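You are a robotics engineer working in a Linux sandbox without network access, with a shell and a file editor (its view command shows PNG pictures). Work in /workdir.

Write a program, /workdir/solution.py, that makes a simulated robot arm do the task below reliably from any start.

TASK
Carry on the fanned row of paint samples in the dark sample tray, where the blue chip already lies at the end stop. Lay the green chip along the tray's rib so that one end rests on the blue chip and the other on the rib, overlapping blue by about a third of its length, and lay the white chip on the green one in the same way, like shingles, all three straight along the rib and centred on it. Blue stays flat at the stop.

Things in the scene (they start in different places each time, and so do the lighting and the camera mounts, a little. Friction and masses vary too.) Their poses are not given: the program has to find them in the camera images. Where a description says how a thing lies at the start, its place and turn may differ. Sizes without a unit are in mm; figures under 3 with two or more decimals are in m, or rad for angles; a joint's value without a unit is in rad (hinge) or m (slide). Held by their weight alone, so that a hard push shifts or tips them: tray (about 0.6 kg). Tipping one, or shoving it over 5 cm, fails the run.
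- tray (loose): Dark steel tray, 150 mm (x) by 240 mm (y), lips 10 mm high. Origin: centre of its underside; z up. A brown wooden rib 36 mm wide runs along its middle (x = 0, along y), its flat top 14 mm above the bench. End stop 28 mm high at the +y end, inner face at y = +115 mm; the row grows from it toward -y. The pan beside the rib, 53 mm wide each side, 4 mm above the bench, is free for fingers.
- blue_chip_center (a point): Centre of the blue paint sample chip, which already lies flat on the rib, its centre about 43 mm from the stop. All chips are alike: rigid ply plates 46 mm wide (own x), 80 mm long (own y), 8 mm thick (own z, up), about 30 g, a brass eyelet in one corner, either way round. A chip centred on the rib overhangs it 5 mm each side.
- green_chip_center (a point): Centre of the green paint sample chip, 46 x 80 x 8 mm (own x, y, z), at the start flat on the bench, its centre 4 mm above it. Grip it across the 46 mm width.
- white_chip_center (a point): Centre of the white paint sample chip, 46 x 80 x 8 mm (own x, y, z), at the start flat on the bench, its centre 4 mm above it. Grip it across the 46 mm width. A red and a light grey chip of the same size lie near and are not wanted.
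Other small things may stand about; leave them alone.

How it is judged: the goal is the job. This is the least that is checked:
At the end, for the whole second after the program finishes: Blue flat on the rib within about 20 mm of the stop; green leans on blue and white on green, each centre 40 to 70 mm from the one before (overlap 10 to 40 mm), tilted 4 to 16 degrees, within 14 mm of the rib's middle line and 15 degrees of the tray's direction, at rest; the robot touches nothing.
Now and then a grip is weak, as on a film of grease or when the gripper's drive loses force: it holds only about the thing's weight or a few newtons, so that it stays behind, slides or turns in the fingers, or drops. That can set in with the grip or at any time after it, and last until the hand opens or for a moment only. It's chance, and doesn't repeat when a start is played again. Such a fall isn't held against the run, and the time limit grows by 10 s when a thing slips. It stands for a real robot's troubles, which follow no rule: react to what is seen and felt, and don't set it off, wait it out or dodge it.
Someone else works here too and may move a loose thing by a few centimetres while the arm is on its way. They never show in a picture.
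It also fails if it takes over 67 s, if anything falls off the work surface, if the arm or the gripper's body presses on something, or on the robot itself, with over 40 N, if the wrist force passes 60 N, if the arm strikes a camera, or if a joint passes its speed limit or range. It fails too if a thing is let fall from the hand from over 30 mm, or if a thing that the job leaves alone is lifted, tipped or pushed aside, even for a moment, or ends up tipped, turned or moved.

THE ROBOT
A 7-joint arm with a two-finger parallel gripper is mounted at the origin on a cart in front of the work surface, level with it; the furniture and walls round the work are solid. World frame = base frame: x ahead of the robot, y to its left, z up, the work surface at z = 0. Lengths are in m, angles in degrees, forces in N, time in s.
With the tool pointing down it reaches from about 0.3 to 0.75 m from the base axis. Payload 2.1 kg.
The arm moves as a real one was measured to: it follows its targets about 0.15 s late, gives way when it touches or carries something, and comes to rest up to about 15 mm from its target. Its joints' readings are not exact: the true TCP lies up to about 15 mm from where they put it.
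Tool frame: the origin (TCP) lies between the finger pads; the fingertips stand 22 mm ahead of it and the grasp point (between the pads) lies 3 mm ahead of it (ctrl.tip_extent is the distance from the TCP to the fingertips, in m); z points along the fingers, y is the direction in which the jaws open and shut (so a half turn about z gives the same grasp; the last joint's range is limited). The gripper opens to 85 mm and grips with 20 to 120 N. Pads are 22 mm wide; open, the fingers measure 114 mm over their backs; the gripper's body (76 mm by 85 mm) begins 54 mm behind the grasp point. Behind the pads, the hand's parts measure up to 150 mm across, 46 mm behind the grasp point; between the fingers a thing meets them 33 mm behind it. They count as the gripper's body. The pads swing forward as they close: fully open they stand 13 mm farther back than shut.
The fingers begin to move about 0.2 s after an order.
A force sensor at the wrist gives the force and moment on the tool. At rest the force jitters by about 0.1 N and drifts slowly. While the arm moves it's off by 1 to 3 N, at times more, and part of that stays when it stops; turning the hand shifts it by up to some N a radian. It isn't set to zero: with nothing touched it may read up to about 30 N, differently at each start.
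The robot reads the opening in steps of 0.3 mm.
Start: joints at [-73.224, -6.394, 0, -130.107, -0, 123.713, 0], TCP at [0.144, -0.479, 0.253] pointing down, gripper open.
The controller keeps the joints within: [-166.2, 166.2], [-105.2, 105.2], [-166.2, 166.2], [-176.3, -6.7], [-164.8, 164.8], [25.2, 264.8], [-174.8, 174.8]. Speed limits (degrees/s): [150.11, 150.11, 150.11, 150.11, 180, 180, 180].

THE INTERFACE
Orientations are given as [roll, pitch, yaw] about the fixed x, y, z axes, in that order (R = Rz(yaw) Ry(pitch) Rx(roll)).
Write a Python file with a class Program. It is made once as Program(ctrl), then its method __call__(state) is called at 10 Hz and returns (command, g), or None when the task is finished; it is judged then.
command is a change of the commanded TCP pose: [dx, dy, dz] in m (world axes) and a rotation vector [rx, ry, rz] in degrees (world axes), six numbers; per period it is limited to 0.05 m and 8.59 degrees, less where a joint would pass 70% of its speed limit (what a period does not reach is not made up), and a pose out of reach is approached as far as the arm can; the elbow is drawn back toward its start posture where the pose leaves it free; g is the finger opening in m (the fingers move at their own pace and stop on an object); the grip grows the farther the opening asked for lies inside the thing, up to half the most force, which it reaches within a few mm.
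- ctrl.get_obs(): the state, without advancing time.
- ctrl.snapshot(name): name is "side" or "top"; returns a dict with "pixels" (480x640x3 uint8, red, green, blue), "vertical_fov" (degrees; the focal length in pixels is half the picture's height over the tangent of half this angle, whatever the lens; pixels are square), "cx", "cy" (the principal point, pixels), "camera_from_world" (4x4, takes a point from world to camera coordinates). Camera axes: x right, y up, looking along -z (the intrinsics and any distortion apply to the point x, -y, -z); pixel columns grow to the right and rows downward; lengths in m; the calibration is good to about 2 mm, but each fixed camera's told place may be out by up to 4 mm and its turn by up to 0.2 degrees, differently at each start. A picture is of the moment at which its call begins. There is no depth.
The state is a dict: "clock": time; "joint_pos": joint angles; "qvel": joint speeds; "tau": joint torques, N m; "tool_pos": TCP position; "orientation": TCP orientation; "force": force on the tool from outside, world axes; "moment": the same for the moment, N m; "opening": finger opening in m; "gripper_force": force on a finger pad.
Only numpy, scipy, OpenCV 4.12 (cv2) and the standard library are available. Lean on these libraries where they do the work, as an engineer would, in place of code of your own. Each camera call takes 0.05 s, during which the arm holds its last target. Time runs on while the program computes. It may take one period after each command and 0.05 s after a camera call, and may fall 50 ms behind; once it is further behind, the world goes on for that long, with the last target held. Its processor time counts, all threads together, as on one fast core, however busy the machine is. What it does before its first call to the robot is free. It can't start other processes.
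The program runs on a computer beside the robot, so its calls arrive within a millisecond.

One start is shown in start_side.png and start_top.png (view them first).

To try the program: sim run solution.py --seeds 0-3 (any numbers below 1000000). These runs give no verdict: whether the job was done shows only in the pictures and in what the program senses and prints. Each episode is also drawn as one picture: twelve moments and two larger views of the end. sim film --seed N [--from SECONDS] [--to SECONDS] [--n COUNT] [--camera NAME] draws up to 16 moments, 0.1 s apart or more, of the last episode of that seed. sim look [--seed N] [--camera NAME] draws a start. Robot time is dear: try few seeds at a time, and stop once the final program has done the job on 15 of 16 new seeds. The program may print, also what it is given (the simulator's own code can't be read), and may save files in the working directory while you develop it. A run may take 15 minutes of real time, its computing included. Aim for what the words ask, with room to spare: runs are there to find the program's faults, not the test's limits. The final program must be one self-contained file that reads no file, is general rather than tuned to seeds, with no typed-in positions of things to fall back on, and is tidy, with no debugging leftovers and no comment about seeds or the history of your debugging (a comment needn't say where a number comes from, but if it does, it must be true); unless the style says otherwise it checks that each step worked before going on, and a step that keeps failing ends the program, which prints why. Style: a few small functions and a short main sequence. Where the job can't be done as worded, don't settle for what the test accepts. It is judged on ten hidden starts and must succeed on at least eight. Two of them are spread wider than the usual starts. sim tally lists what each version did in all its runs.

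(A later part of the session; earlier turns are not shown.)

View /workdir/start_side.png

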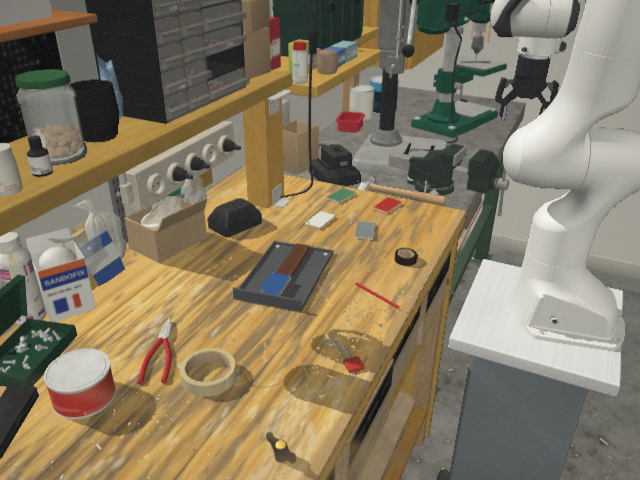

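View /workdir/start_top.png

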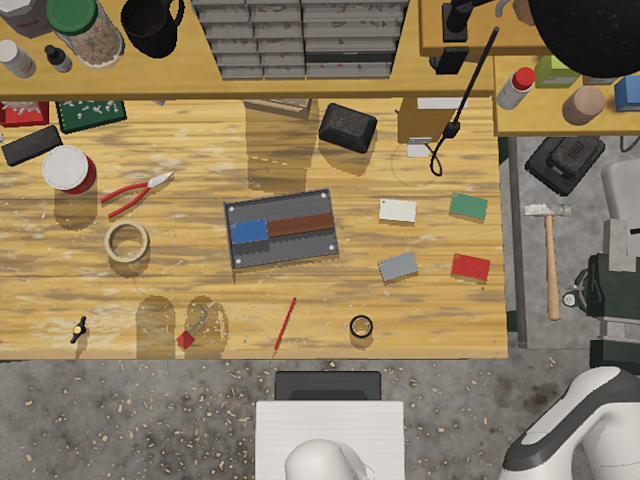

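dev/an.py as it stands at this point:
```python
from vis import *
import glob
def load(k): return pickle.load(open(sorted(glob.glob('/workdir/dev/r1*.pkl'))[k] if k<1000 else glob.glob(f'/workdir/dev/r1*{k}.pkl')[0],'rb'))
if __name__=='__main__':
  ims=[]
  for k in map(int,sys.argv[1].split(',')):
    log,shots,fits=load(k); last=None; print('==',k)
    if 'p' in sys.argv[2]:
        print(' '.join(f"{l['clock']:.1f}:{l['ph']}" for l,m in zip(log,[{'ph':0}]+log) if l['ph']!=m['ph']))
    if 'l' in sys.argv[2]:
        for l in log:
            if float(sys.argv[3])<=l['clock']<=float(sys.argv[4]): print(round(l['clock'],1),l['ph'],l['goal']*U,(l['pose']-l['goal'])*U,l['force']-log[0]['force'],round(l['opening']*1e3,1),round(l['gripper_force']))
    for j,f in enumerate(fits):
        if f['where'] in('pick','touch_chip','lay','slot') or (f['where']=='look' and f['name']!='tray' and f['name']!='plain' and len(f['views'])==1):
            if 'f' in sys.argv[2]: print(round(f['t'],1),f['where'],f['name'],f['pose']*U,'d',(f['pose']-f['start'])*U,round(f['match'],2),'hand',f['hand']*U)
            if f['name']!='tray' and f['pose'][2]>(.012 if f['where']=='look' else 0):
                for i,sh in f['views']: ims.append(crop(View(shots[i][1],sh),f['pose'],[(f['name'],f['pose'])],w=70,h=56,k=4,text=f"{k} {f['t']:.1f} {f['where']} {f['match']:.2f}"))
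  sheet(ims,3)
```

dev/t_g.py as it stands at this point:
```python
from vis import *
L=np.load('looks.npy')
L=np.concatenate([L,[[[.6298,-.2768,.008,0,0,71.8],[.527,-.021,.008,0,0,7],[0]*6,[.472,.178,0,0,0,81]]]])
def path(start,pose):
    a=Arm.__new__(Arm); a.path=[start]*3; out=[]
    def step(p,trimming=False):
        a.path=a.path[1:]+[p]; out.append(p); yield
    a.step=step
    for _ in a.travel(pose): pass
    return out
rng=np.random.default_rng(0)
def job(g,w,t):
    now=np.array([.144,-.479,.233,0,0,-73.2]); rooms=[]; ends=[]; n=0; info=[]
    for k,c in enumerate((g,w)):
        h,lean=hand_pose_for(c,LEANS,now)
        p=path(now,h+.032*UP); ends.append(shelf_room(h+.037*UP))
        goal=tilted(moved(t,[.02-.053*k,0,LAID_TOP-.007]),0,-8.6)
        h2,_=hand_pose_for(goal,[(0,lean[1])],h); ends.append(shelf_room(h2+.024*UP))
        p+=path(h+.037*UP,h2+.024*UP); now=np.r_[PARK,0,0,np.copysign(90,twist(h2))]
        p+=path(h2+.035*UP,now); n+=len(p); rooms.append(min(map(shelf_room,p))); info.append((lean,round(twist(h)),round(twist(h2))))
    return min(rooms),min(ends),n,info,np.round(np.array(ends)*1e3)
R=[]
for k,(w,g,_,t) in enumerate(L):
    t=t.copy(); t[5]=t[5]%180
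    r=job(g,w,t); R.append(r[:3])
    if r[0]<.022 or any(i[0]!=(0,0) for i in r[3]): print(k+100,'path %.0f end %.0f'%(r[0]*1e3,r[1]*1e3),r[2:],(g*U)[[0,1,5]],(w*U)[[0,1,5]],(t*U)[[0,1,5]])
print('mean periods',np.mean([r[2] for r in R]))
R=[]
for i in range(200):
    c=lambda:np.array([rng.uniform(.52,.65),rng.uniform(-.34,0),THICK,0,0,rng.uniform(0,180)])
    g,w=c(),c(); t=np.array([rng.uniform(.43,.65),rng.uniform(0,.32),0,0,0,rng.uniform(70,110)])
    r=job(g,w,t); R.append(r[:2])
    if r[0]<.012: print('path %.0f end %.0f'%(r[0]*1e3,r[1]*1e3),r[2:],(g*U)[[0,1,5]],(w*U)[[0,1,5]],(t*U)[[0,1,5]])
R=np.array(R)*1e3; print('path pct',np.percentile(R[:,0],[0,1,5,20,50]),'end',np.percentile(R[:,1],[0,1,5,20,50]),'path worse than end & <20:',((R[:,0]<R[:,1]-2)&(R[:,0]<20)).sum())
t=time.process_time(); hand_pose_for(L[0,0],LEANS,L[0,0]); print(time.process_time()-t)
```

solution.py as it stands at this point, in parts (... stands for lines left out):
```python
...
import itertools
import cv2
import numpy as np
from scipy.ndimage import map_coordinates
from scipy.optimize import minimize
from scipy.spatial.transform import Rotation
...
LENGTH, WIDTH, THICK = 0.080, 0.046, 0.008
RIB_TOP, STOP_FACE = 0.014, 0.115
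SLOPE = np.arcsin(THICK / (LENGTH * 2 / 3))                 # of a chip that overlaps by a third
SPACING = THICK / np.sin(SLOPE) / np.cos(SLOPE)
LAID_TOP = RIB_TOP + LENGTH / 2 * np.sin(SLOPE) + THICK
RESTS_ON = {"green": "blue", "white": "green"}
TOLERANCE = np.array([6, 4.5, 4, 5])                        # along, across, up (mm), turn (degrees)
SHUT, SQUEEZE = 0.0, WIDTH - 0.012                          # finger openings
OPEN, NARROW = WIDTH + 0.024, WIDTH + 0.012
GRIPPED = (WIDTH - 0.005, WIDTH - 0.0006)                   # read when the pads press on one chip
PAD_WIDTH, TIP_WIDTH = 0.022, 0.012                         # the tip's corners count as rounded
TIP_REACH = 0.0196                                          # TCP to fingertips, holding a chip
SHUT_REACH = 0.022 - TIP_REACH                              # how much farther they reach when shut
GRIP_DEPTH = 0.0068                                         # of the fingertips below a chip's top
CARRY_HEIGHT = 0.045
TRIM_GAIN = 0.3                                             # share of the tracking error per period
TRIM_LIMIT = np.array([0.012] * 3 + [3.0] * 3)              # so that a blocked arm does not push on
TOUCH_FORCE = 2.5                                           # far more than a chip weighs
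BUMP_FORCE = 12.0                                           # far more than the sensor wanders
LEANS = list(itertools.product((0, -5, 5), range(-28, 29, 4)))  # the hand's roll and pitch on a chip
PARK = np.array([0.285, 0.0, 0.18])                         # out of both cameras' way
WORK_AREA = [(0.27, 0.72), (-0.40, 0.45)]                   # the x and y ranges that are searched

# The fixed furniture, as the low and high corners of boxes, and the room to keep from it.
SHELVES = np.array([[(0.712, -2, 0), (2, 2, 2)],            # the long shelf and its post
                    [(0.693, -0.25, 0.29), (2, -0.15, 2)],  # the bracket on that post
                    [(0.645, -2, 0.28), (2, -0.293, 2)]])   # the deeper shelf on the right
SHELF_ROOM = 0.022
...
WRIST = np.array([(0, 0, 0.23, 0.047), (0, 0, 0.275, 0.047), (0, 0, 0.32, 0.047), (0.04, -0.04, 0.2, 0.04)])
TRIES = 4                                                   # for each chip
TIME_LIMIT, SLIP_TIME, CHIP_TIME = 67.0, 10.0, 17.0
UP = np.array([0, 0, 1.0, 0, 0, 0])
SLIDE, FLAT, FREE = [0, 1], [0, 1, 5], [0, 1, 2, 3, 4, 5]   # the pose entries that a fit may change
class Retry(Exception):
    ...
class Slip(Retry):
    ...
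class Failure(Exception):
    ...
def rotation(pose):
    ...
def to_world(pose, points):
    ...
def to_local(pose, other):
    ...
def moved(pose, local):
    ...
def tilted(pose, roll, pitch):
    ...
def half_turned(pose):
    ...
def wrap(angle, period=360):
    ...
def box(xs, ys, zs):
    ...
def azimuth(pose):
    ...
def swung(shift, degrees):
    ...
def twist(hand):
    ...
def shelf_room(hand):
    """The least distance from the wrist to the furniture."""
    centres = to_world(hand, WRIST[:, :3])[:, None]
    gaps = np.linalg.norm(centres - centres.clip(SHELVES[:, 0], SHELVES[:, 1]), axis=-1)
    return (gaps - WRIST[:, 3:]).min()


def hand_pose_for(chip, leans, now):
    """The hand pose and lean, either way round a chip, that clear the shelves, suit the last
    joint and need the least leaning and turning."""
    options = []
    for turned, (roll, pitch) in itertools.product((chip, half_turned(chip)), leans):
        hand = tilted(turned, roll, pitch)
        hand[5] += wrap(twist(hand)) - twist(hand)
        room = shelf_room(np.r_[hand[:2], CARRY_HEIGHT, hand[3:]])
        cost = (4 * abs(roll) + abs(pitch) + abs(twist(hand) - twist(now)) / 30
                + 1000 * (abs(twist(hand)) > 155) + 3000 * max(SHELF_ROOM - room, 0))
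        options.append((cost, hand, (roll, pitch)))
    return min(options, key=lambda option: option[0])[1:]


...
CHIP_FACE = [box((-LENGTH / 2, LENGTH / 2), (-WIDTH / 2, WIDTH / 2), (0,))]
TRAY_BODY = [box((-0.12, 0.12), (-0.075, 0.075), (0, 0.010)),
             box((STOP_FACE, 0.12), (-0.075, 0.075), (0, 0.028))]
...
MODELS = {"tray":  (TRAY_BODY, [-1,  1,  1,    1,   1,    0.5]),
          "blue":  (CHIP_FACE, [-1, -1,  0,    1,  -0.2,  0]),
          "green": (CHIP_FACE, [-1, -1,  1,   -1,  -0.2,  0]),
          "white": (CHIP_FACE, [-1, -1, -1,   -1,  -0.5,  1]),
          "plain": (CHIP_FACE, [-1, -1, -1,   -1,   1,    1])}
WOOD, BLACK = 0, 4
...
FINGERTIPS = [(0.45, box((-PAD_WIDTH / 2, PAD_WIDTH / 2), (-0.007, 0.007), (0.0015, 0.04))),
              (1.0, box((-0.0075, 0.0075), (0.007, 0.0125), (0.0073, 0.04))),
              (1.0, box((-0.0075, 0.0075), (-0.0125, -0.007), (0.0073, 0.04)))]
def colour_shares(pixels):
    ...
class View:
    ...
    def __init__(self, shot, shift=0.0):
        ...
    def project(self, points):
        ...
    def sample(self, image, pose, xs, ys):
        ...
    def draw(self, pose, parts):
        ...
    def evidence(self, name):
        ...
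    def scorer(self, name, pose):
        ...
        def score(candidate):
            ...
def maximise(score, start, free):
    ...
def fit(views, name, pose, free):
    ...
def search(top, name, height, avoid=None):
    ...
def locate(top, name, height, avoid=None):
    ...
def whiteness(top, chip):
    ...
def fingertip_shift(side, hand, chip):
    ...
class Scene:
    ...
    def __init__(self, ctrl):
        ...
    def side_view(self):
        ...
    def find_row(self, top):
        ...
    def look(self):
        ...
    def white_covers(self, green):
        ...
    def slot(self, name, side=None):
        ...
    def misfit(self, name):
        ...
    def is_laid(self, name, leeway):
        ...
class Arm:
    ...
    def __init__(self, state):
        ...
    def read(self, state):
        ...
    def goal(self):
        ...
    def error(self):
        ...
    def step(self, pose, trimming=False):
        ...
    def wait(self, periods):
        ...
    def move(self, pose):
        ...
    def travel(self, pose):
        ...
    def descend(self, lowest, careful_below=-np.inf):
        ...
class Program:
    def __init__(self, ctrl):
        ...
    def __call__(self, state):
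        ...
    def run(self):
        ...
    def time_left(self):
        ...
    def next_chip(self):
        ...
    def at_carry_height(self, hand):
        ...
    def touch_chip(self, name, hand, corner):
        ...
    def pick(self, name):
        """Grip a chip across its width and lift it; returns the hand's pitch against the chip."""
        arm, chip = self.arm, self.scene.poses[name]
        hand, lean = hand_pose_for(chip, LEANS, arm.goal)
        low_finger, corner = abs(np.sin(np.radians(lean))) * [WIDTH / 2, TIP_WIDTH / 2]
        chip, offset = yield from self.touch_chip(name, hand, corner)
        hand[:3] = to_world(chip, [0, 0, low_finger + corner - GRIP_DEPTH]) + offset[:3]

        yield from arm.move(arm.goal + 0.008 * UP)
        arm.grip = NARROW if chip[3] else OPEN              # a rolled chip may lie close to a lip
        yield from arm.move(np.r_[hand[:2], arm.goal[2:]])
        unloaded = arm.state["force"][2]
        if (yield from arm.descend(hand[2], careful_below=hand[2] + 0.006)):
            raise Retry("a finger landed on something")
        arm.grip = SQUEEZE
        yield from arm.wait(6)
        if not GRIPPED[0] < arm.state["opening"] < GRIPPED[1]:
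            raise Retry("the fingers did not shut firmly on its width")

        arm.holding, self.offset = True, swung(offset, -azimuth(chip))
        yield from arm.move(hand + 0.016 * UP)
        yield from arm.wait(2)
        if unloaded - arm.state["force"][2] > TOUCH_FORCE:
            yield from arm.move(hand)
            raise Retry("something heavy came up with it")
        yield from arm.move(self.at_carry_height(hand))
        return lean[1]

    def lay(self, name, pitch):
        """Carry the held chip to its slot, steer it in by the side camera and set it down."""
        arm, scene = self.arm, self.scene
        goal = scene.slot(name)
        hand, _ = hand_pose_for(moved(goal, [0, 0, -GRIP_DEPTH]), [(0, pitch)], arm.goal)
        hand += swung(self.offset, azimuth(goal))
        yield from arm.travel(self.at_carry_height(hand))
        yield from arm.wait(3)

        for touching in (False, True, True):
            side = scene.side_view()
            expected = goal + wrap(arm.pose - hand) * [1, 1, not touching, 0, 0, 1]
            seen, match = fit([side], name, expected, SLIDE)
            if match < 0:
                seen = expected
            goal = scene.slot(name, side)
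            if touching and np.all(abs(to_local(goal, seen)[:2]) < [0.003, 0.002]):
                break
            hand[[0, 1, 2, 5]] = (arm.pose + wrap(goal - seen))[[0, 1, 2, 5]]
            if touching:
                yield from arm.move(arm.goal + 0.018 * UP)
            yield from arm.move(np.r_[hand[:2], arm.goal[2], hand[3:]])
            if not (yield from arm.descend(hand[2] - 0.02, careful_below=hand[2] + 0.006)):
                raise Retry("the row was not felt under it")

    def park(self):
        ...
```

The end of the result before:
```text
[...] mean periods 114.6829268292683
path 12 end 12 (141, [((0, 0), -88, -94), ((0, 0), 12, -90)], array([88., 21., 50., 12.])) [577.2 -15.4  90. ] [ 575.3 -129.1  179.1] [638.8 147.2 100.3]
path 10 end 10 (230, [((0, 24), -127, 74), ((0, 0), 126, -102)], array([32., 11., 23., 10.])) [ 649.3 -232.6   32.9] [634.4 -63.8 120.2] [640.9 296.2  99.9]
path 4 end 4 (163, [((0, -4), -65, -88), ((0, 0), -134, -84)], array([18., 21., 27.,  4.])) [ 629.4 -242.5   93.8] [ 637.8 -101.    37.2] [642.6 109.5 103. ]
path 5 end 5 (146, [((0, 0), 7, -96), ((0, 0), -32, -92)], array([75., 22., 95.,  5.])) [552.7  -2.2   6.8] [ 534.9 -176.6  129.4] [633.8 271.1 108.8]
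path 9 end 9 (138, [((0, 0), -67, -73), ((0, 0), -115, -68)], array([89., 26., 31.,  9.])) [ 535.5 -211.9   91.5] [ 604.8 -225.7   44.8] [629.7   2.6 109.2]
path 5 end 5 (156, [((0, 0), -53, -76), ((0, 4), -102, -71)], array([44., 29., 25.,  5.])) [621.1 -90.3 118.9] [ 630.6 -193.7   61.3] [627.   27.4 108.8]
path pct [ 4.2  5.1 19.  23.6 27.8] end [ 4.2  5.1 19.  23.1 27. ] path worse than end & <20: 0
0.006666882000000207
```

```bash
cd /workdir && python - <<'E'
s=open('solution.py').read()
def rep(a,b):
    global s
    assert s.count(a)==1,(s.count(a),a)
    s=s.replace(a,b)
rep('''LEANS = list(itertools.product((0, -5, 5), range(-28, 29, 4)))  # the hand's roll and pitch on a chip
''','''ROLLS, PITCHES = (0, -5, 5), range(-28, 29, 4)              # how the hand may lean against a chip
''')
rep("def hand_pose_for(chip, leans, now):","def hand_pose_for(chip, pitches, now):")
rep("for turned, (roll, pitch) in itertools.product((chip, half_turned(chip)), leans):","for turned, roll, pitch in itertools.product((chip, half_turned(chip)), ROLLS, pitches):")
rep("hand_pose_for(chip, LEANS, arm.goal)","hand_pose_for(chip, PITCHES, arm.goal)")
rep("[(0, pitch)]","[pitch]")
open('solution.py','w').write(s)
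E
cd dev; sed -i 's/LEANS/PITCHES/g; s/\[(0,lean\[1\])\]/[lean[1]]/' t_g.py; python t_g.py | tail -4; python -c "
import numpy as np
L=np.load('looks.npy'); i=np.argsort(-L[:,3,0])[:6]; print(i+100, (L[i,3]*[1e3,1e3,1,1,1,1]).round()[:,[0,1,5]])"; cd ..; sim run dev/rec.py --seeds 203,125
```

```text
140 path 21 end 21 (140, [((0, 0), 9, 58), ((5, -12), -84, -116)], array([100., 156.,  21., 195.])) [527. -21.   7.] [ 629.8 -276.8   71.8] [472. 178.  81.]
mean periods 114.6829268292683
path pct [15.8 17.9 21.2 23.7 27.8] end [15.8 17.9 21.  23.2 27. ] path worse than end & <20: 0
0.005715648999999878
[123 129 136 109 113 139] [[633. 160.  78.]
 [607. 196. 102.]
 [603.  36.  85.]
 [599. 106.  83.]
 [598. 151.  93.]
 [597. 225.  74.]]
seed 203: ran (43.61 s, 0.71 s of it while the program computed)
  peaks (forces smoothed over 0.04 s; joint_speed as a share of its limit): {'wrist_N': 9.02, 'joint_speed': 0.56}; upsets: ['green_chip was moved 23 mm at 2.0 s']
  printed:
    Trying green again: it no longer lies where it did
      look t 6.9 [array([-209.2,  -86.9,   11.5,  -73.6]), array([-183.7, -227.6,    7.6,   -9.3])]
      grip green t 13.5 offset [  4.5 -11.8   3. ] yaw 7 lean 0 hand in chip [-0.9  0.6 -6.3] chip pushed [ 1.7 -0.8  0. ] 44.1 61
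      look t 21.4 [array([-3. ,  0.2,  0.5, -0.3]), array([-388.7, -227.8,   38.7,   -9.2])]
      grip white t 30.3 offset [ 6.8 -9.7  5.6] yaw 72 lean -12 hand in chip [ 0.1 -0.5 -3.5] chip pushed [ 0.1 -1.9  0. ] 43.4 61
      look t 42.0 [array([-1.4, -3.6,  0.2,  3.4]), array([-3.8,  3.2,  0.8, -0.9])]
    Laid green, off by [-1.4 -3.6  0.2  3.4] (along, across, up, turn)
    Laid white, off by [-3.8  3.2  0.8 -0.9] (along, across, up, turn)
    r1799218713969294050.pkl offset [ 6.8 -9.7  5.6]
seed 125: ran (44.13 s, 0.62 s of it while the program computed)
  peaks (forces smoothed over 0.04 s; joint_speed as a share of its limit): {'wrist_N': 8.06, 'joint_speed': 0.5}; upsets: ['green_chip was moved 32 mm at 1.5 s']
  printed:
    Trying green again: it no longer lies where it did
      look t 6.5 [array([-418.3, -110.7,   43.2,  -33. ]), array([  -5.4, -204.6,  -19.4,  -36.3])]
      grip green t 13.2 offset [ 5.4 -5.4  3.9] yaw 46 lean 0 hand in chip [-0.6  0.7 -6.8] chip pushed [ 1.3 -3.5  0. ] 44.1 61
      look t 21.1 [array([-1.1,  3.1,  0.7, -1.7]), array([-421.1, -204.3,   43.7,  -36.4])]
      grip white t 31.2 offset [  4.3 -10.3   2.6] yaw 43 lean 28 hand in chip [-1.3  3.6 -3.7] chip pushed [ 0.5 -4.   0. ] 43.4 61
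      look t 42.6 [array([-1.3,  1.2,  0.2, -0.1]), array([-2.2,  1. ,  0.8,  0.2])]
    Laid green, off by [-1.3  1.2  0.2 -0.1] (along, across, up, turn)
    Laid white, off by [-2.2  1.   0.8  0.2] (along, across, up, turn)
    r1799218716241613866.pkl offset [  4.3 -10.3   2.6]
seed 125 drawn, picture: /workdir/pics/film_45_125.png
seed 203 drawn, picture: /workdir/pics/film_45_203.png
2 run
```

```bash
cd /workdir/dev && python an.py 4050 pfl 34 40.5 | cut -c1-220 | tail -90
```

View /workdir/dev/m.png

```text
== 4050
0.0:pick/touch_chip/travel/move 2.7:pick/touch_chip/wait 2.9:pick/touch_chip/descend 4.5:pick/touch_chip/descend/wait 4.6:park/move 5.2:park/travel/move 6.8:park/wait 6.9:pick/touch_chip/travel/move 8.8:pick/touch_chip/w
34.0 lay/wait [475.2 137.7  50.6   0.   -3.4 -99. ] [ 6.  -7.7 -5.7  0.6 -0.5  0.7] [-0.1  0.9 -1. ] 43.4 61
34.1 lay/wait [475.2 137.7  50.6   0.   -3.4 -99. ] [ 4.6 -2.6 -5.7  0.6 -0.4  0.8] [-0.6  0.6 -0.6] 43.4 61
34.2 lay/wait [475.2 137.7  50.6   0.   -3.4 -99. ] [ 4.5 -1.8 -5.6  0.6 -0.3  0.7] [-0.4  0.1 -0.6] 43.4 61
34.3 lay/move [473.9 136.6  50.6   0.   -3.4 -99. ] [ 5.9 -0.9 -5.6  0.6 -0.3  0.6] [-0.5  0.1 -0.4] 43.4 61
34.5 lay/move [471.3 134.2  50.6   0.   -3.4 -99. ] [ 8.6  1.  -5.6  0.5 -0.3  0.5] [-0.5  0.4 -0.4] 43.4 61
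34.6 lay/move [470.  133.   50.6   0.   -3.4 -99. ] [10.   1.7 -5.6  0.5 -0.3  0.4] [-0.4  0.3 -0.3] 43.4 61
34.7 lay/descend [470.  133.   48.6   0.   -3.4 -99. ] [10.2  0.6 -3.7  0.5 -0.3  0.2] [-0.1  0.7 -0.3] 43.4 61
34.8 lay/descend [470.  133.   46.6   0.   -3.4 -99. ] [ 9.9 -0.9 -2.1  0.5 -0.4  0.1] [-0.1  0.3 -0.3] 43.4 61
34.9 lay/descend [470.  133.   44.6   0.   -3.4 -99. ] [ 8.3 -1.5 -1.1  0.3 -0.4 -0.1] [ 0.1  0.1 -0.2] 43.4 61
35.0 lay/descend [470.  133.   42.6   0.   -3.4 -99. ] [ 5.7 -0.9  0.1  0.1 -0.4 -0.2] [0.  0.5 0. ] 43.4 61
35.1 lay/descend [470.  133.   40.6   0.   -3.4 -99. ] [ 2.7 -0.   1.8 -0.1 -0.3 -0.3] [-0.2  0.5 -0.5] 43.4 61
35.2 lay/descend [470.  133.   38.6   0.   -3.4 -99. ] [ 0.1  0.3  3.8 -0.2 -0.3 -0.4] [-0.5  0.3 -0.5] 43.4 61
35.3 lay/descend [470.  133.   36.6   0.   -3.4 -99. ] [-2.1 -0.   5.6 -0.3 -0.3 -0.5] [-0.1  0.4 -0.2] 43.4 61
35.4 lay/descend [470.  133.   34.6   0.   -3.4 -99. ] [-3.6 -0.7  6.9 -0.5 -0.4 -0.5] [ 0.   0.5 -0. ] 43.4 61
35.5 lay/descend [470.  133.   32.6   0.   -3.4 -99. ] [-4.7 -1.5  8.2 -0.6 -0.5 -0.6] [-0.2  0.6 -0.2] 43.4 61
35.6 lay/descend [470.  133.   32.6   0.   -3.4 -99. ] [-5.7 -2.2  7.5 -0.6 -0.6 -0.6] [-0.2  0.7 -0.5] 43.4 61
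35.7 lay/descend [470.  133.   32.6   0.   -3.4 -99. ] [-6.  -2.4  6.9 -0.6 -0.6 -0.6] [-0.6  0.6 -0.2] 43.4 61
35.8 lay/descend [470.  133.   32.6   0.   -3.4 -99. ] [-5.3 -2.   5.9 -0.4 -0.5 -0.5] [-0.5  0.   0. ] 43.4 61
35.9 lay/descend [470.  133.   32.6   0.   -3.4 -99. ] [-4.2 -1.4  4.2 -0.2 -0.3 -0.3] [-0.6  0.4 -0.3] 43.4 61
36.0 lay/descend [470.  133.   32.6   0.   -3.4 -99. ] [-3.2 -0.9  2.  -0.1 -0.1 -0.2] [-0.3  0.4 -0.4] 43.4 61
36.1 lay/descend [470.  133.   32.6   0.   -3.4 -99. ] [-2.4 -0.6  0.   0.   0.1 -0.1] [-0.2  0.8 -0.4] 43.4 61
36.2 lay/descend [470.  133.   30.6   0.   -3.4 -99. ] [-1.9 -0.4  0.7  0.1  0.2  0. ] [-0.4  0.1 -0.5] 43.4 61
36.3 lay/descend [470.  133.   28.6   0.   -3.4 -99. ] [-1.6 -0.3  2.3  0.2  0.2  0.1] [-0.1  0.4 -0.4] 43.4 61
36.4 lay/descend [470.  133.   26.6   0.   -3.4 -99. ] [-1.2 -0.2  4.3  0.2  0.2  0.1] [-0.5  0.4 -0.3] 43.4 61
36.5 lay/descend [470.  133.   24.6   0.   -3.4 -99. ] [-0.9 -0.1  5.5  0.2  0.2  0.1] [-0.3  0.6  0.1] 43.4 61
36.6 lay/descend/wait [470.  133.   28.6   0.   -3.4 -99. ] [-0.5  0.   0.   0.1  0.1  0.1] [-0.6 -0.   3.1] 43.4 61
36.7 lay/move [470.  133.   31.3   0.   -3.4 -99. ] [ 0.9  0.1 -2.9  0.2  0.1  0.1] [-1.   0.3  3.2] 43.4 62
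36.8 lay/move [470.  133.   37.6   0.   -3.4 -99. ] [ 1.8  0.5 -8.9  0.3  0.2  0.1] [-0.7  0.3  0.4] 43.4 61
36.9 lay/move [470.  133.   44.    0.   -3.4 -99. ] [  2.2   0.8 -15.    0.3   0.2   0. ] [-0.7  0.2 -0.4] 43.4 61
37.0 lay/move [470.  133.   46.6   0.   -3.4 -99. ] [  3.9   1.6 -16.5   0.5   0.3   0. ] [-0.4 -0.  -0.8] 43.4 61
37.1 lay/move [469.4 134.8  46.6   0.   -3.4 -99. ] [  7.7   1.  -13.4   0.8   0.6   0. ] [-0.4 -0.1 -1.1] 43.4 61
37.2 lay/move [468.9 136.5  46.6   0.   -3.4 -99. ] [11.   0.1 -9.1  1.3  0.8  0. ] [-0.2 -0.1 -0.1] 43.4 61
37.3 lay/descend [468.9 136.5  44.6   0.   -3.4 -99. ] [12.4  1.3 -4.   1.5  1.   0.1] [-0.8  0.3 -0.2] 43.4 61
37.4 lay/descend [468.9 136.5  42.6   0.   -3.4 -99. ] [11.9  3.3 -1.3  1.5  1.   0.2] [-0.2  0.4 -0.5] 43.4 61
37.5 lay/descend [468.9 136.5  40.6   0.   -3.4 -99. ] [9.8 4.2 0.1 1.2 0.8 0.3] [-0.5  0.7 -0. ] 43.4 61
37.6 lay/descend [468.9 136.5  38.6   0.   -3.4 -99. ] [7.2 3.3 1.2 0.8 0.5 0.4] [-0.7  0.  -0.4] 43.4 61
37.7 lay/descend [468.9 136.5  36.6   0.   -3.4 -99. ] [4.6 1.7 2.1 0.3 0.2 0.3] [-0.2  0.7 -0.4] 43.4 61
37.8 lay/descend [468.9 136.5  34.6   0.   -3.4 -99. ] [ 2.2  0.3  2.9 -0.   0.   0.3] [-0.2  0.9 -0.3] 43.4 61
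37.9 lay/descend [468.9 136.5  32.6   0.   -3.4 -99. ] [ 0.4 -0.5  3.9 -0.2 -0.1  0.3] [-0.2  0.6 -0.4] 43.4 61
38.0 lay/descend [468.9 136.5  30.6   0.   -3.4 -99. ] [-1.2 -1.   4.9 -0.3 -0.2  0.3] [-0.1  0.2 -0.3] 43.4 61
38.1 lay/descend [468.9 136.5  30.6   0.   -3.4 -99. ] [-2.6 -1.2  4.1 -0.5 -0.2  0.3] [-0.3  0.4 -0.1] 43.4 61
38.2 lay/descend [468.9 136.5  30.6   0.   -3.4 -99. ] [-3.6 -1.5  3.5 -0.6 -0.3  0.3] [-0.2  0.4 -0.7] 43.4 61
38.3 lay/descend [468.9 136.5  30.6   0.   -3.4 -99. ] [-4.2 -1.5  3.2 -0.6 -0.3  0.3] [-0.3  0.5 -0.5] 43.4 61
38.4 lay/descend [468.9 136.5  30.6   0.   -3.4 -99. ] [-4.2 -1.5  3.2 -0.6 -0.3  0.3] [-0.2  0.5 -0.5] 43.4 61
38.5 lay/descend [468.9 136.5  30.6   0.   -3.4 -99. ] [-4.2 -1.6  3.2 -0.6 -0.3  0.2] [ 0.   0.5 -0.5] 43.4 61
38.6 lay/descend [468.9 136.5  30.6   0.   -3.4 -99. ] [-4.1 -1.6  3.2 -0.6 -0.3  0.2] [-0.3  0.5 -0.4] 43.4 61
38.7 lay/descend [468.9 136.5  30.6   0.   -3.4 -99. ] [-4.2 -1.6  3.2 -0.6 -0.4  0.2] [-0.   0.5 -0.4] 43.4 61
38.8 lay/descend [468.9 136.5  30.6   0.   -3.4 -99. ] [-4.4 -1.7  2.9 -0.6 -0.4  0.2] [-0.3  0.6 -0.4] 43.4 61
38.9 lay/descend [468.9 136.5  30.6   0.   -3.4 -99. ] [-4.1 -1.5  2.2 -0.6 -0.3  0.2] [-0.4  0.5 -0.4] 43.4 61
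39.0 lay/descend [468.9 136.5  30.6   0.   -3.4 -99. ] [-3.3 -1.1  1.2 -0.4 -0.2  0.2] [-0.7  0.3 -0.2] 43.4 61
39.1 lay/descend [468.9 136.5  28.6   0.   -3.4 -99. ] [-2.4 -0.7  2.2 -0.2 -0.1  0.1] [ 0.   0.1 -0.2] 43.4 61
39.2 lay/descend [468.9 136.5  26.6   0.   -3.4 -99. ] [-1.6 -0.4  3.4 -0.1  0.   0.1] [-0.2  0.3 -0.4] 43.4 61
39.3 lay/descend [468.9 136.5  24.6   0.   -3.4 -99. ] [-1.  -0.2  4.6  0.   0.1  0.1] [-1.   0.1  1.6] 43.4 61
39.4 lay/descend/wait [468.9 136.5  28.9   0.   -3.4 -99. ] [-0.2 -0.2  0.   0.2  0.2  0.1] [-1.2  0.4  2.7] 43.4 61
39.5 park/wait [468.9 136.5  28.9   0.   -3.4 -99. ] [ 0.2 -0.1 -0.2  0.3  0.2  0.1] [-1.2 -0.1  4. ] 43.4 62
39.7 park/wait [468.9 136.5  28.9   0.   -3.4 -99. ] [0.8 0.2 0.2 0.3 0.2 0.1] [-0.6  0.3  1. ] 43.4 61
39.8 park/wait [468.9 136.5  28.9   0.   -3.4 -99. ] [0.8 0.2 0.2 0.3 0.2 0.1] [-0.6  0.3  0.8] 43.4 61
39.9 park/wait [468.9 136.5  28.9   0.   -3.4 -99. ] [ 0.7  0.3 -0.   0.3  0.2  0.1] [-0.6  0.3  0.2] 56.3 0
40.0 park/move [468.9 136.5  32.2   0.   -3.4 -99. ] [ 0.6  0.4 -3.5  0.3  0.2  0.1] [-0.5  0.3  0.1] 69.5 0
40.1 park/move [468.9 136.5  41.    0.   -3.4 -99. ] [  0.6   0.4 -12.2   0.3   0.2   0. ] [-0.5  0.4  0.3] 69.8 0
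40.2 park/move [468.9 136.5  51.8   0.   -3.4 -99. ] [  1.2   0.6 -22.7   0.4   0.3   0. ] [-0.5  0.2  0.2] 69.8 0
40.3 park/move [468.9 136.5  60.6   0.   -3.4 -99. ] [  4.1   1.6 -29.4   0.6   0.4  -0. ] [-0.7  1.  -0.6] 69.8 0
40.4 park/move [468.9 136.5  63.9   0.   -3.4 -99. ] [  8.9   3.3 -26.7   1.3   0.8  -0.2] [-0.4 -0.2  0.3] 69.8 0
40.5 park/travel/move [466.6 134.8  65.3   0.   -3.3 -98.9] [ 14.2   5.8 -18.9   1.8   1.   -0.4] [-1.2  0.1 -0.3] 69.8 0
4.6 touch_chip green [526.5 -21.    8.    0.    0.    7.1] d [-10.6  20.4   0.    0.    0.    0.4] 0.81 hand [538.5 -41.2  13.2   0.   -0.1   6.6]
6.9 look white [ 629.8 -276.9    8.     0.     0.    71.7] d [ 0.2  0.1  0.   0.   0.  -0.2] 0.81 hand [296.9   1.4 177.3   0.5  -0.9  87.7]
6.9 look green [527.6 -21.2   8.    0.    0.    7.5] d [ 0.1 -0.   0.   0.   0.  -0.1] 0.89 hand [296.9   1.4 177.3   0.5  -0.9  87.7]
10.7 touch_chip green [527.7 -21.2   8.    0.    0.    7.1] d [ 0.1 -0.1  0.   0.   0.  -0.4] 0.59 hand [527.9 -21.4  13.4  -0.2  -0.2   7.2]
10.7 pick fingers [523.9  -9.4  10.4  -0.2  -0.2   7.2] d [-4. 12.  0.  0.  0.  0.] 0 hand [527.9 -21.4  13.4  -0.2  -0.2   7.2]
16.4 lay green [478.6 200.9  50.5   0.   -8.6  80.7] d [5.7 2.5 0.  0.  0.  0. ] 0.71 hand [481.7 190.2  46.8   1.4  -7.7  80.7]
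16.4 slot tray [472.5 178.2   0.    0.    0.   81.2] d [ 1.  -0.6  0.   0.   0.   0.5] 0.78 hand [481.7 190.2  46.8   1.4  -7.7  80.7]
18.8 lay green [475.3 199.   28.    0.   -8.6  81. ] d [-0.3  0.2  0.   0.   0.   0. ] 0.74 hand [478.7 188.1  23.9  -0.3  -8.7  81. ]
18.8 slot tray [472.5 178.2   0.    0.    0.   81.2] d [ 1.  -0.5  0.   0.   0.   0.5] 0.83 hand [478.7 188.1  23.9  -0.3  -8.7  81. ]
21.4 look white [ 629.8 -276.8    8.     0.     0.    71.9] d [ 0.3  0.1  0.   0.   0.  -0.1] 0.81 hand [297.1   7.3 177.9  -0.5  -1.2  89.3]
21.4 look green [473.8 197.3  28.    0.   -6.9  80.8] d [-0.8 -0.2  0.   0.   0.   0.6] 0.94 hand [297.1   7.3 177.9  -0.5  -1.2  89.3]
28.0 touch_chip white [ 630.5 -277.9    8.     0.     0.    68.5] d [ 0.7 -1.1  0.   0.   0.  -3.4] 0.47 hand [ 629.8 -288.9   17.2    5.1  -11.7 -108.4]
28.0 pick fingers [ 627.4 -277.3   11.6    5.1  -11.7 -108.4] d [-3. -1.  0.  0.  0.  0.] 0 hand [ 629.8 -288.9   17.2    5.1  -11.7 -108.4]
34.3 lay white [475.4 146.6  46.1   0.   -8.6  81.6] d [5.2 4.7 0.  0.  0.  0. ] 0.44 hand [479.8 135.7  45.    0.6  -3.7 -98.4]
34.3 slot tray [472.2 178.4   0.    0.    0.   81.1] d [ 0.7 -0.3  0.   0.   0.   0.3] 0.78 hand [479.8 135.7  45.    0.6  -3.7 -98.4]
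36.7 lay white [467.6 140.6  28.    0.   -8.6  81.1] d [ 1.1 -3.5  0.   0.   0.   0. ] 0.38 hand [470.8 133.1  28.4   0.2  -3.2 -98.9]
36.7 slot tray [472.3 178.1   0.    0.    0.   81.3] d [ 0.8 -0.6  0.   0.   0.   0.5] 0.81 hand [470.8 133.1  28.4   0.2  -3.2 -98.9]
39.5 lay white [466.  143.6  28.    0.   -8.6  81.1] d [ 0.2 -0.3  0.   0.   0.   0. ] 0.39 hand [469.1 136.5  28.7   0.3  -3.2 -98.9]
39.5 slot tray [472.2 178.    0.    0.    0.   81.2] d [ 0.7 -0.7  0.   0.   0.   0.4] 0.81 hand [469.1 136.5  28.7   0.3  -3.2 -98.9]
42.0 look white [462.1 141.9  28.2   0.   -6.6  80.1] d [-0.7 -0.3  0.   0.   0.   0.2] 0.92 hand [297.1   6.4 178.    0.7   0.9 -92.2]
42.0 look green [477.8 198.   28.    0.   -8.6  84.4] d [ 3.3 -2.   0.   0.   0.   3.4] 0.7 hand [297.1   6.4 178.    0.7   0.9 -92.2]
```

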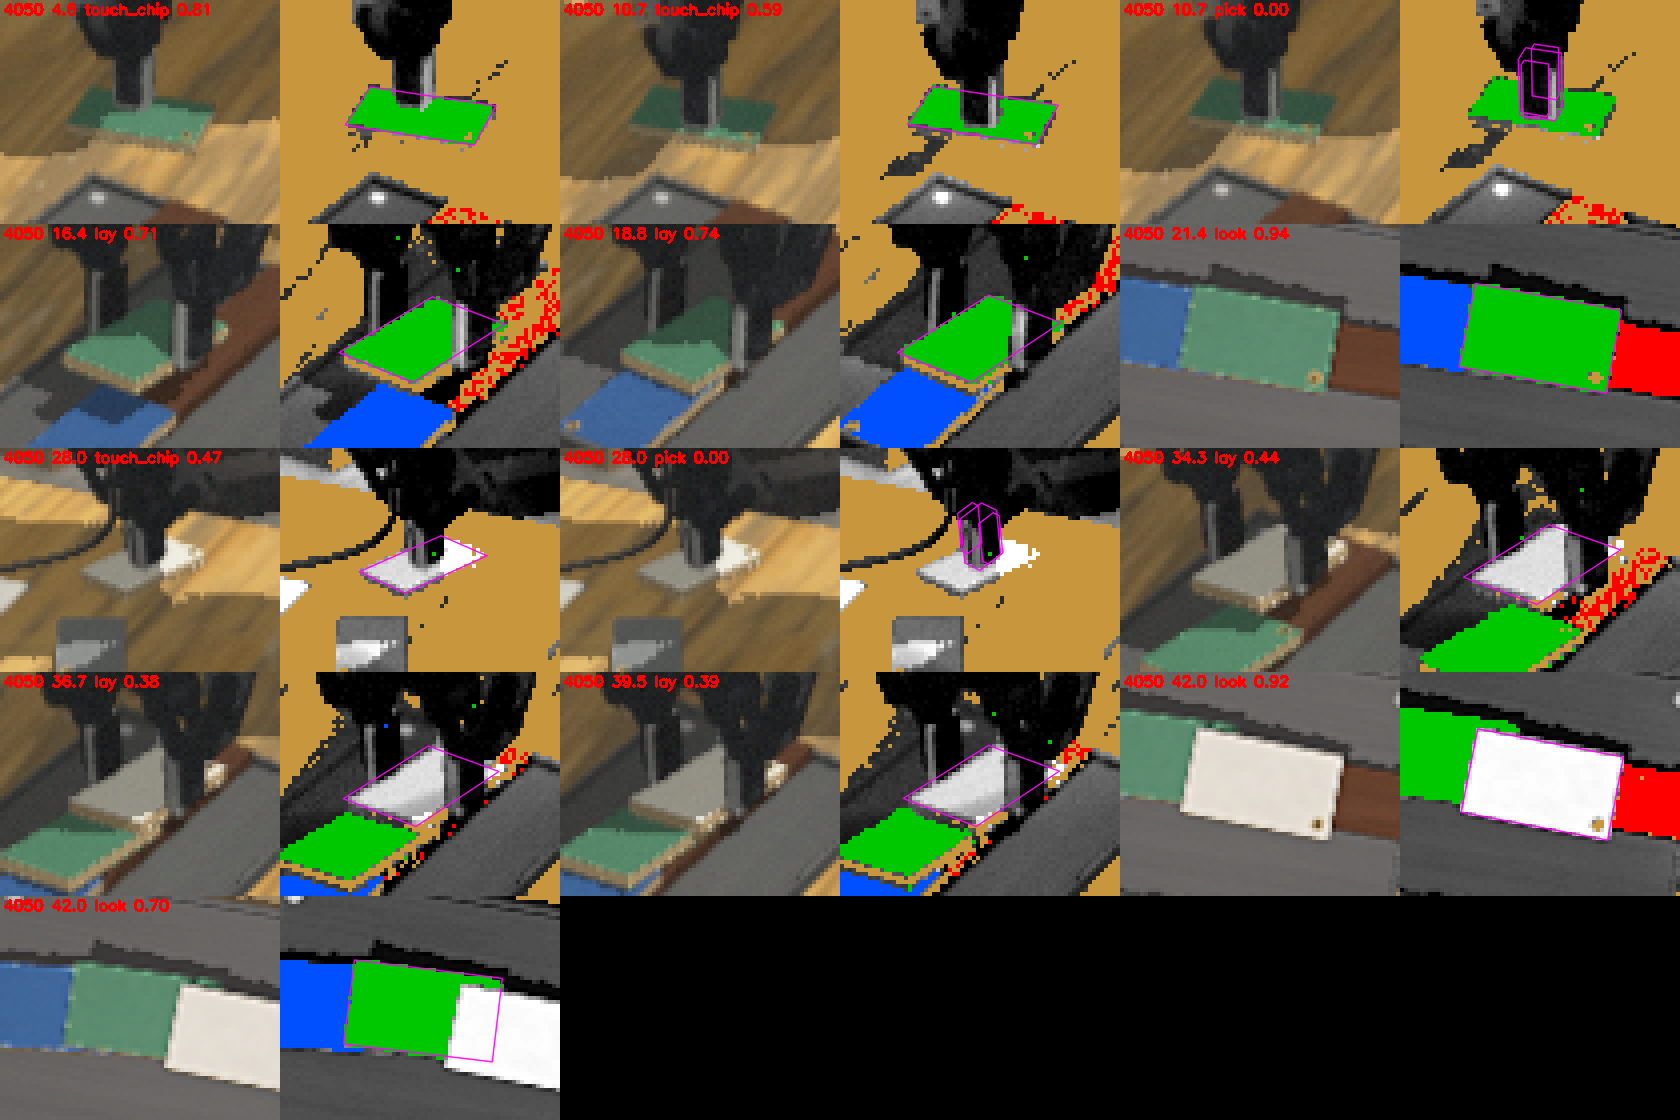

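```bash
cd /workdir && cat > dev/roll.py <<'E'
import sys; sys.path.insert(0,'/workdir'); sys.path.insert(0,'/workdir/dev')
import solution as S, rec
S.SHELVES=S.np.concatenate([S.SHELVES,[[(0.66,0.0,0),(2,2,2)]]])
_h=S.hand_pose_for
def h(*a):
    r=_h(*a); print('  lean',r[1]); return r
S.hand_pose_for=h
Program=rec.Program
E
sim run dev/roll.py --seeds 123; sim run solution.py --seeds 204-207
```

```text
seed 123: ran (59.49 s, 0.89 s of it while the program computed)
  peaks (forces smoothed over 0.04 s; joint_speed as a share of its limit): {'wrist_N': 11.19, 'joint_speed': 0.51}; upsets: ['green_chip was moved 18 mm at 1.6 s']
  printed:
      lean (0, 0)
    Trying green again: it no longer lies where it did
      look t 6.9 [array([-273.7,  -42. ,   21.3,    3.1]), array([-141.3,   39.2,    1.2,  -12.3])]
      lean (0, 0)
      grip green t 14.2 offset [  0.2 -12.2   3.9] yaw 82 lean 0 hand in chip [ 0.  -0.4 -7. ] chip pushed [ 0.4 -0.4  0. ] 44.1 62
      lean (5, 0)
      look t 24.0 [array([-2.4,  4.6,  1.5, -1.2]), array([-412.6,   38.2,   42.4,  -12.1])]
      lean (0, 16)
      grip green t 30.9 offset [ -3.2 -13.3   1.7] yaw 78 lean 23 hand in chip [-3.1  2.4 -2.6] chip pushed [ 2.6 -1.  -0.4] 42.7 61
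      lean (0, 16)
      look t 41.6 [array([-2.2,  3.4,  1.5, -1.8]), array([-413.4,   38.4,   42.5,  -12.2])]
      lean (0, 0)
      grip white t 47.9 offset [  5.2 -11.8   3.5] yaw 67 lean 0 hand in chip [-1.2  0.3 -6.3] chip pushed [ 2.  -1.6  0. ] 43.7 63
      lean (0, 0)
      look t 57.9 [array([-1.5,  2.8,  0.2, -2.9]), array([-2.4,  2.1,  1.2, -1.5])]
    Laid green, off by [-1.5  2.8  0.2 -2.9] (along, across, up, turn)
    Laid white, off by [-2.4  2.1  1.2 -1.5] (along, across, up, turn)
    r1799218918618208641.pkl offset [  5.2 -11.8   3.5]
seed 123 drawn, picture: /workdir/pics/film_46_123.png
1 run
seed 204: ran (30.43 s, 0.53 s of it while the program computed)
  peaks (forces smoothed over 0.04 s; joint_speed as a share of its limit): {'wrist_N': 9.9, 'joint_speed': 0.46}
  printed:
    Laid green, off by [-1.8 -0.5  0.3 -2.9] (along, across, up, turn)
    Laid white, off by [-2.3 -0.2  0.5 -0.9] (along, across, up, turn)
seed 205: ran (44.07 s, 0.62 s of it while the program computed)
  peaks (forces smoothed over 0.04 s; joint_speed as a share of its limit): {'wrist_N': 10.05, 'joint_speed': 0.49}; upsets: ['green_chip was moved 21 mm at 1.6 s']
  printed:
    Trying green again: it no longer lies where it did
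    Laid green, off by [-2.7  0.3  0.4  2.9] (along, across, up, turn)
    Laid white, off by [-2.2  1.3  1.5 -1.4] (along, across, up, turn)
seed 206: ran (40.49 s, 0.59 s of it while the program computed)
  peaks (forces smoothed over 0.04 s; joint_speed as a share of its limit): {'wrist_N': 11.02, 'joint_speed': 0.45}; upsets: ['green_chip was moved 22 mm at 1.6 s']
  printed:
    Trying green again: it no longer lies where it did
    Laid green, off by [ 1.6  1.2 -0.2  0.2] (along, across, up, turn)
    Laid white, off by [0.4 1.8 0.3 0.3] (along, across, up, turn)
seed 207: ran (36.89 s, 0.64 s of it while the program computed)
  peaks (forces smoothed over 0.04 s; joint_speed as a share of its limit): {'wrist_N': 8.61, 'joint_speed': 0.5}; upsets: ['green_chip was moved 16 mm at 0.9 s']
  printed:
    Trying green again: it no longer lies where it did
    Laid green, off by [-0.9  1.5  0.1 -0.1] (along, across, up, turn)
    Laid white, off by [ 0.2  1.6  0.2 -0.8] (along, across, up, turn)
seed 204 drawn, picture: /workdir/pics/film_50_204.png
seed 205 drawn, picture: /workdir/pics/film_50_205.png
seed 206 drawn, picture: /workdir/pics/film_50_206.png
seed 207 drawn, picture: /workdir/pics/film_50_207.png
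4 run
```

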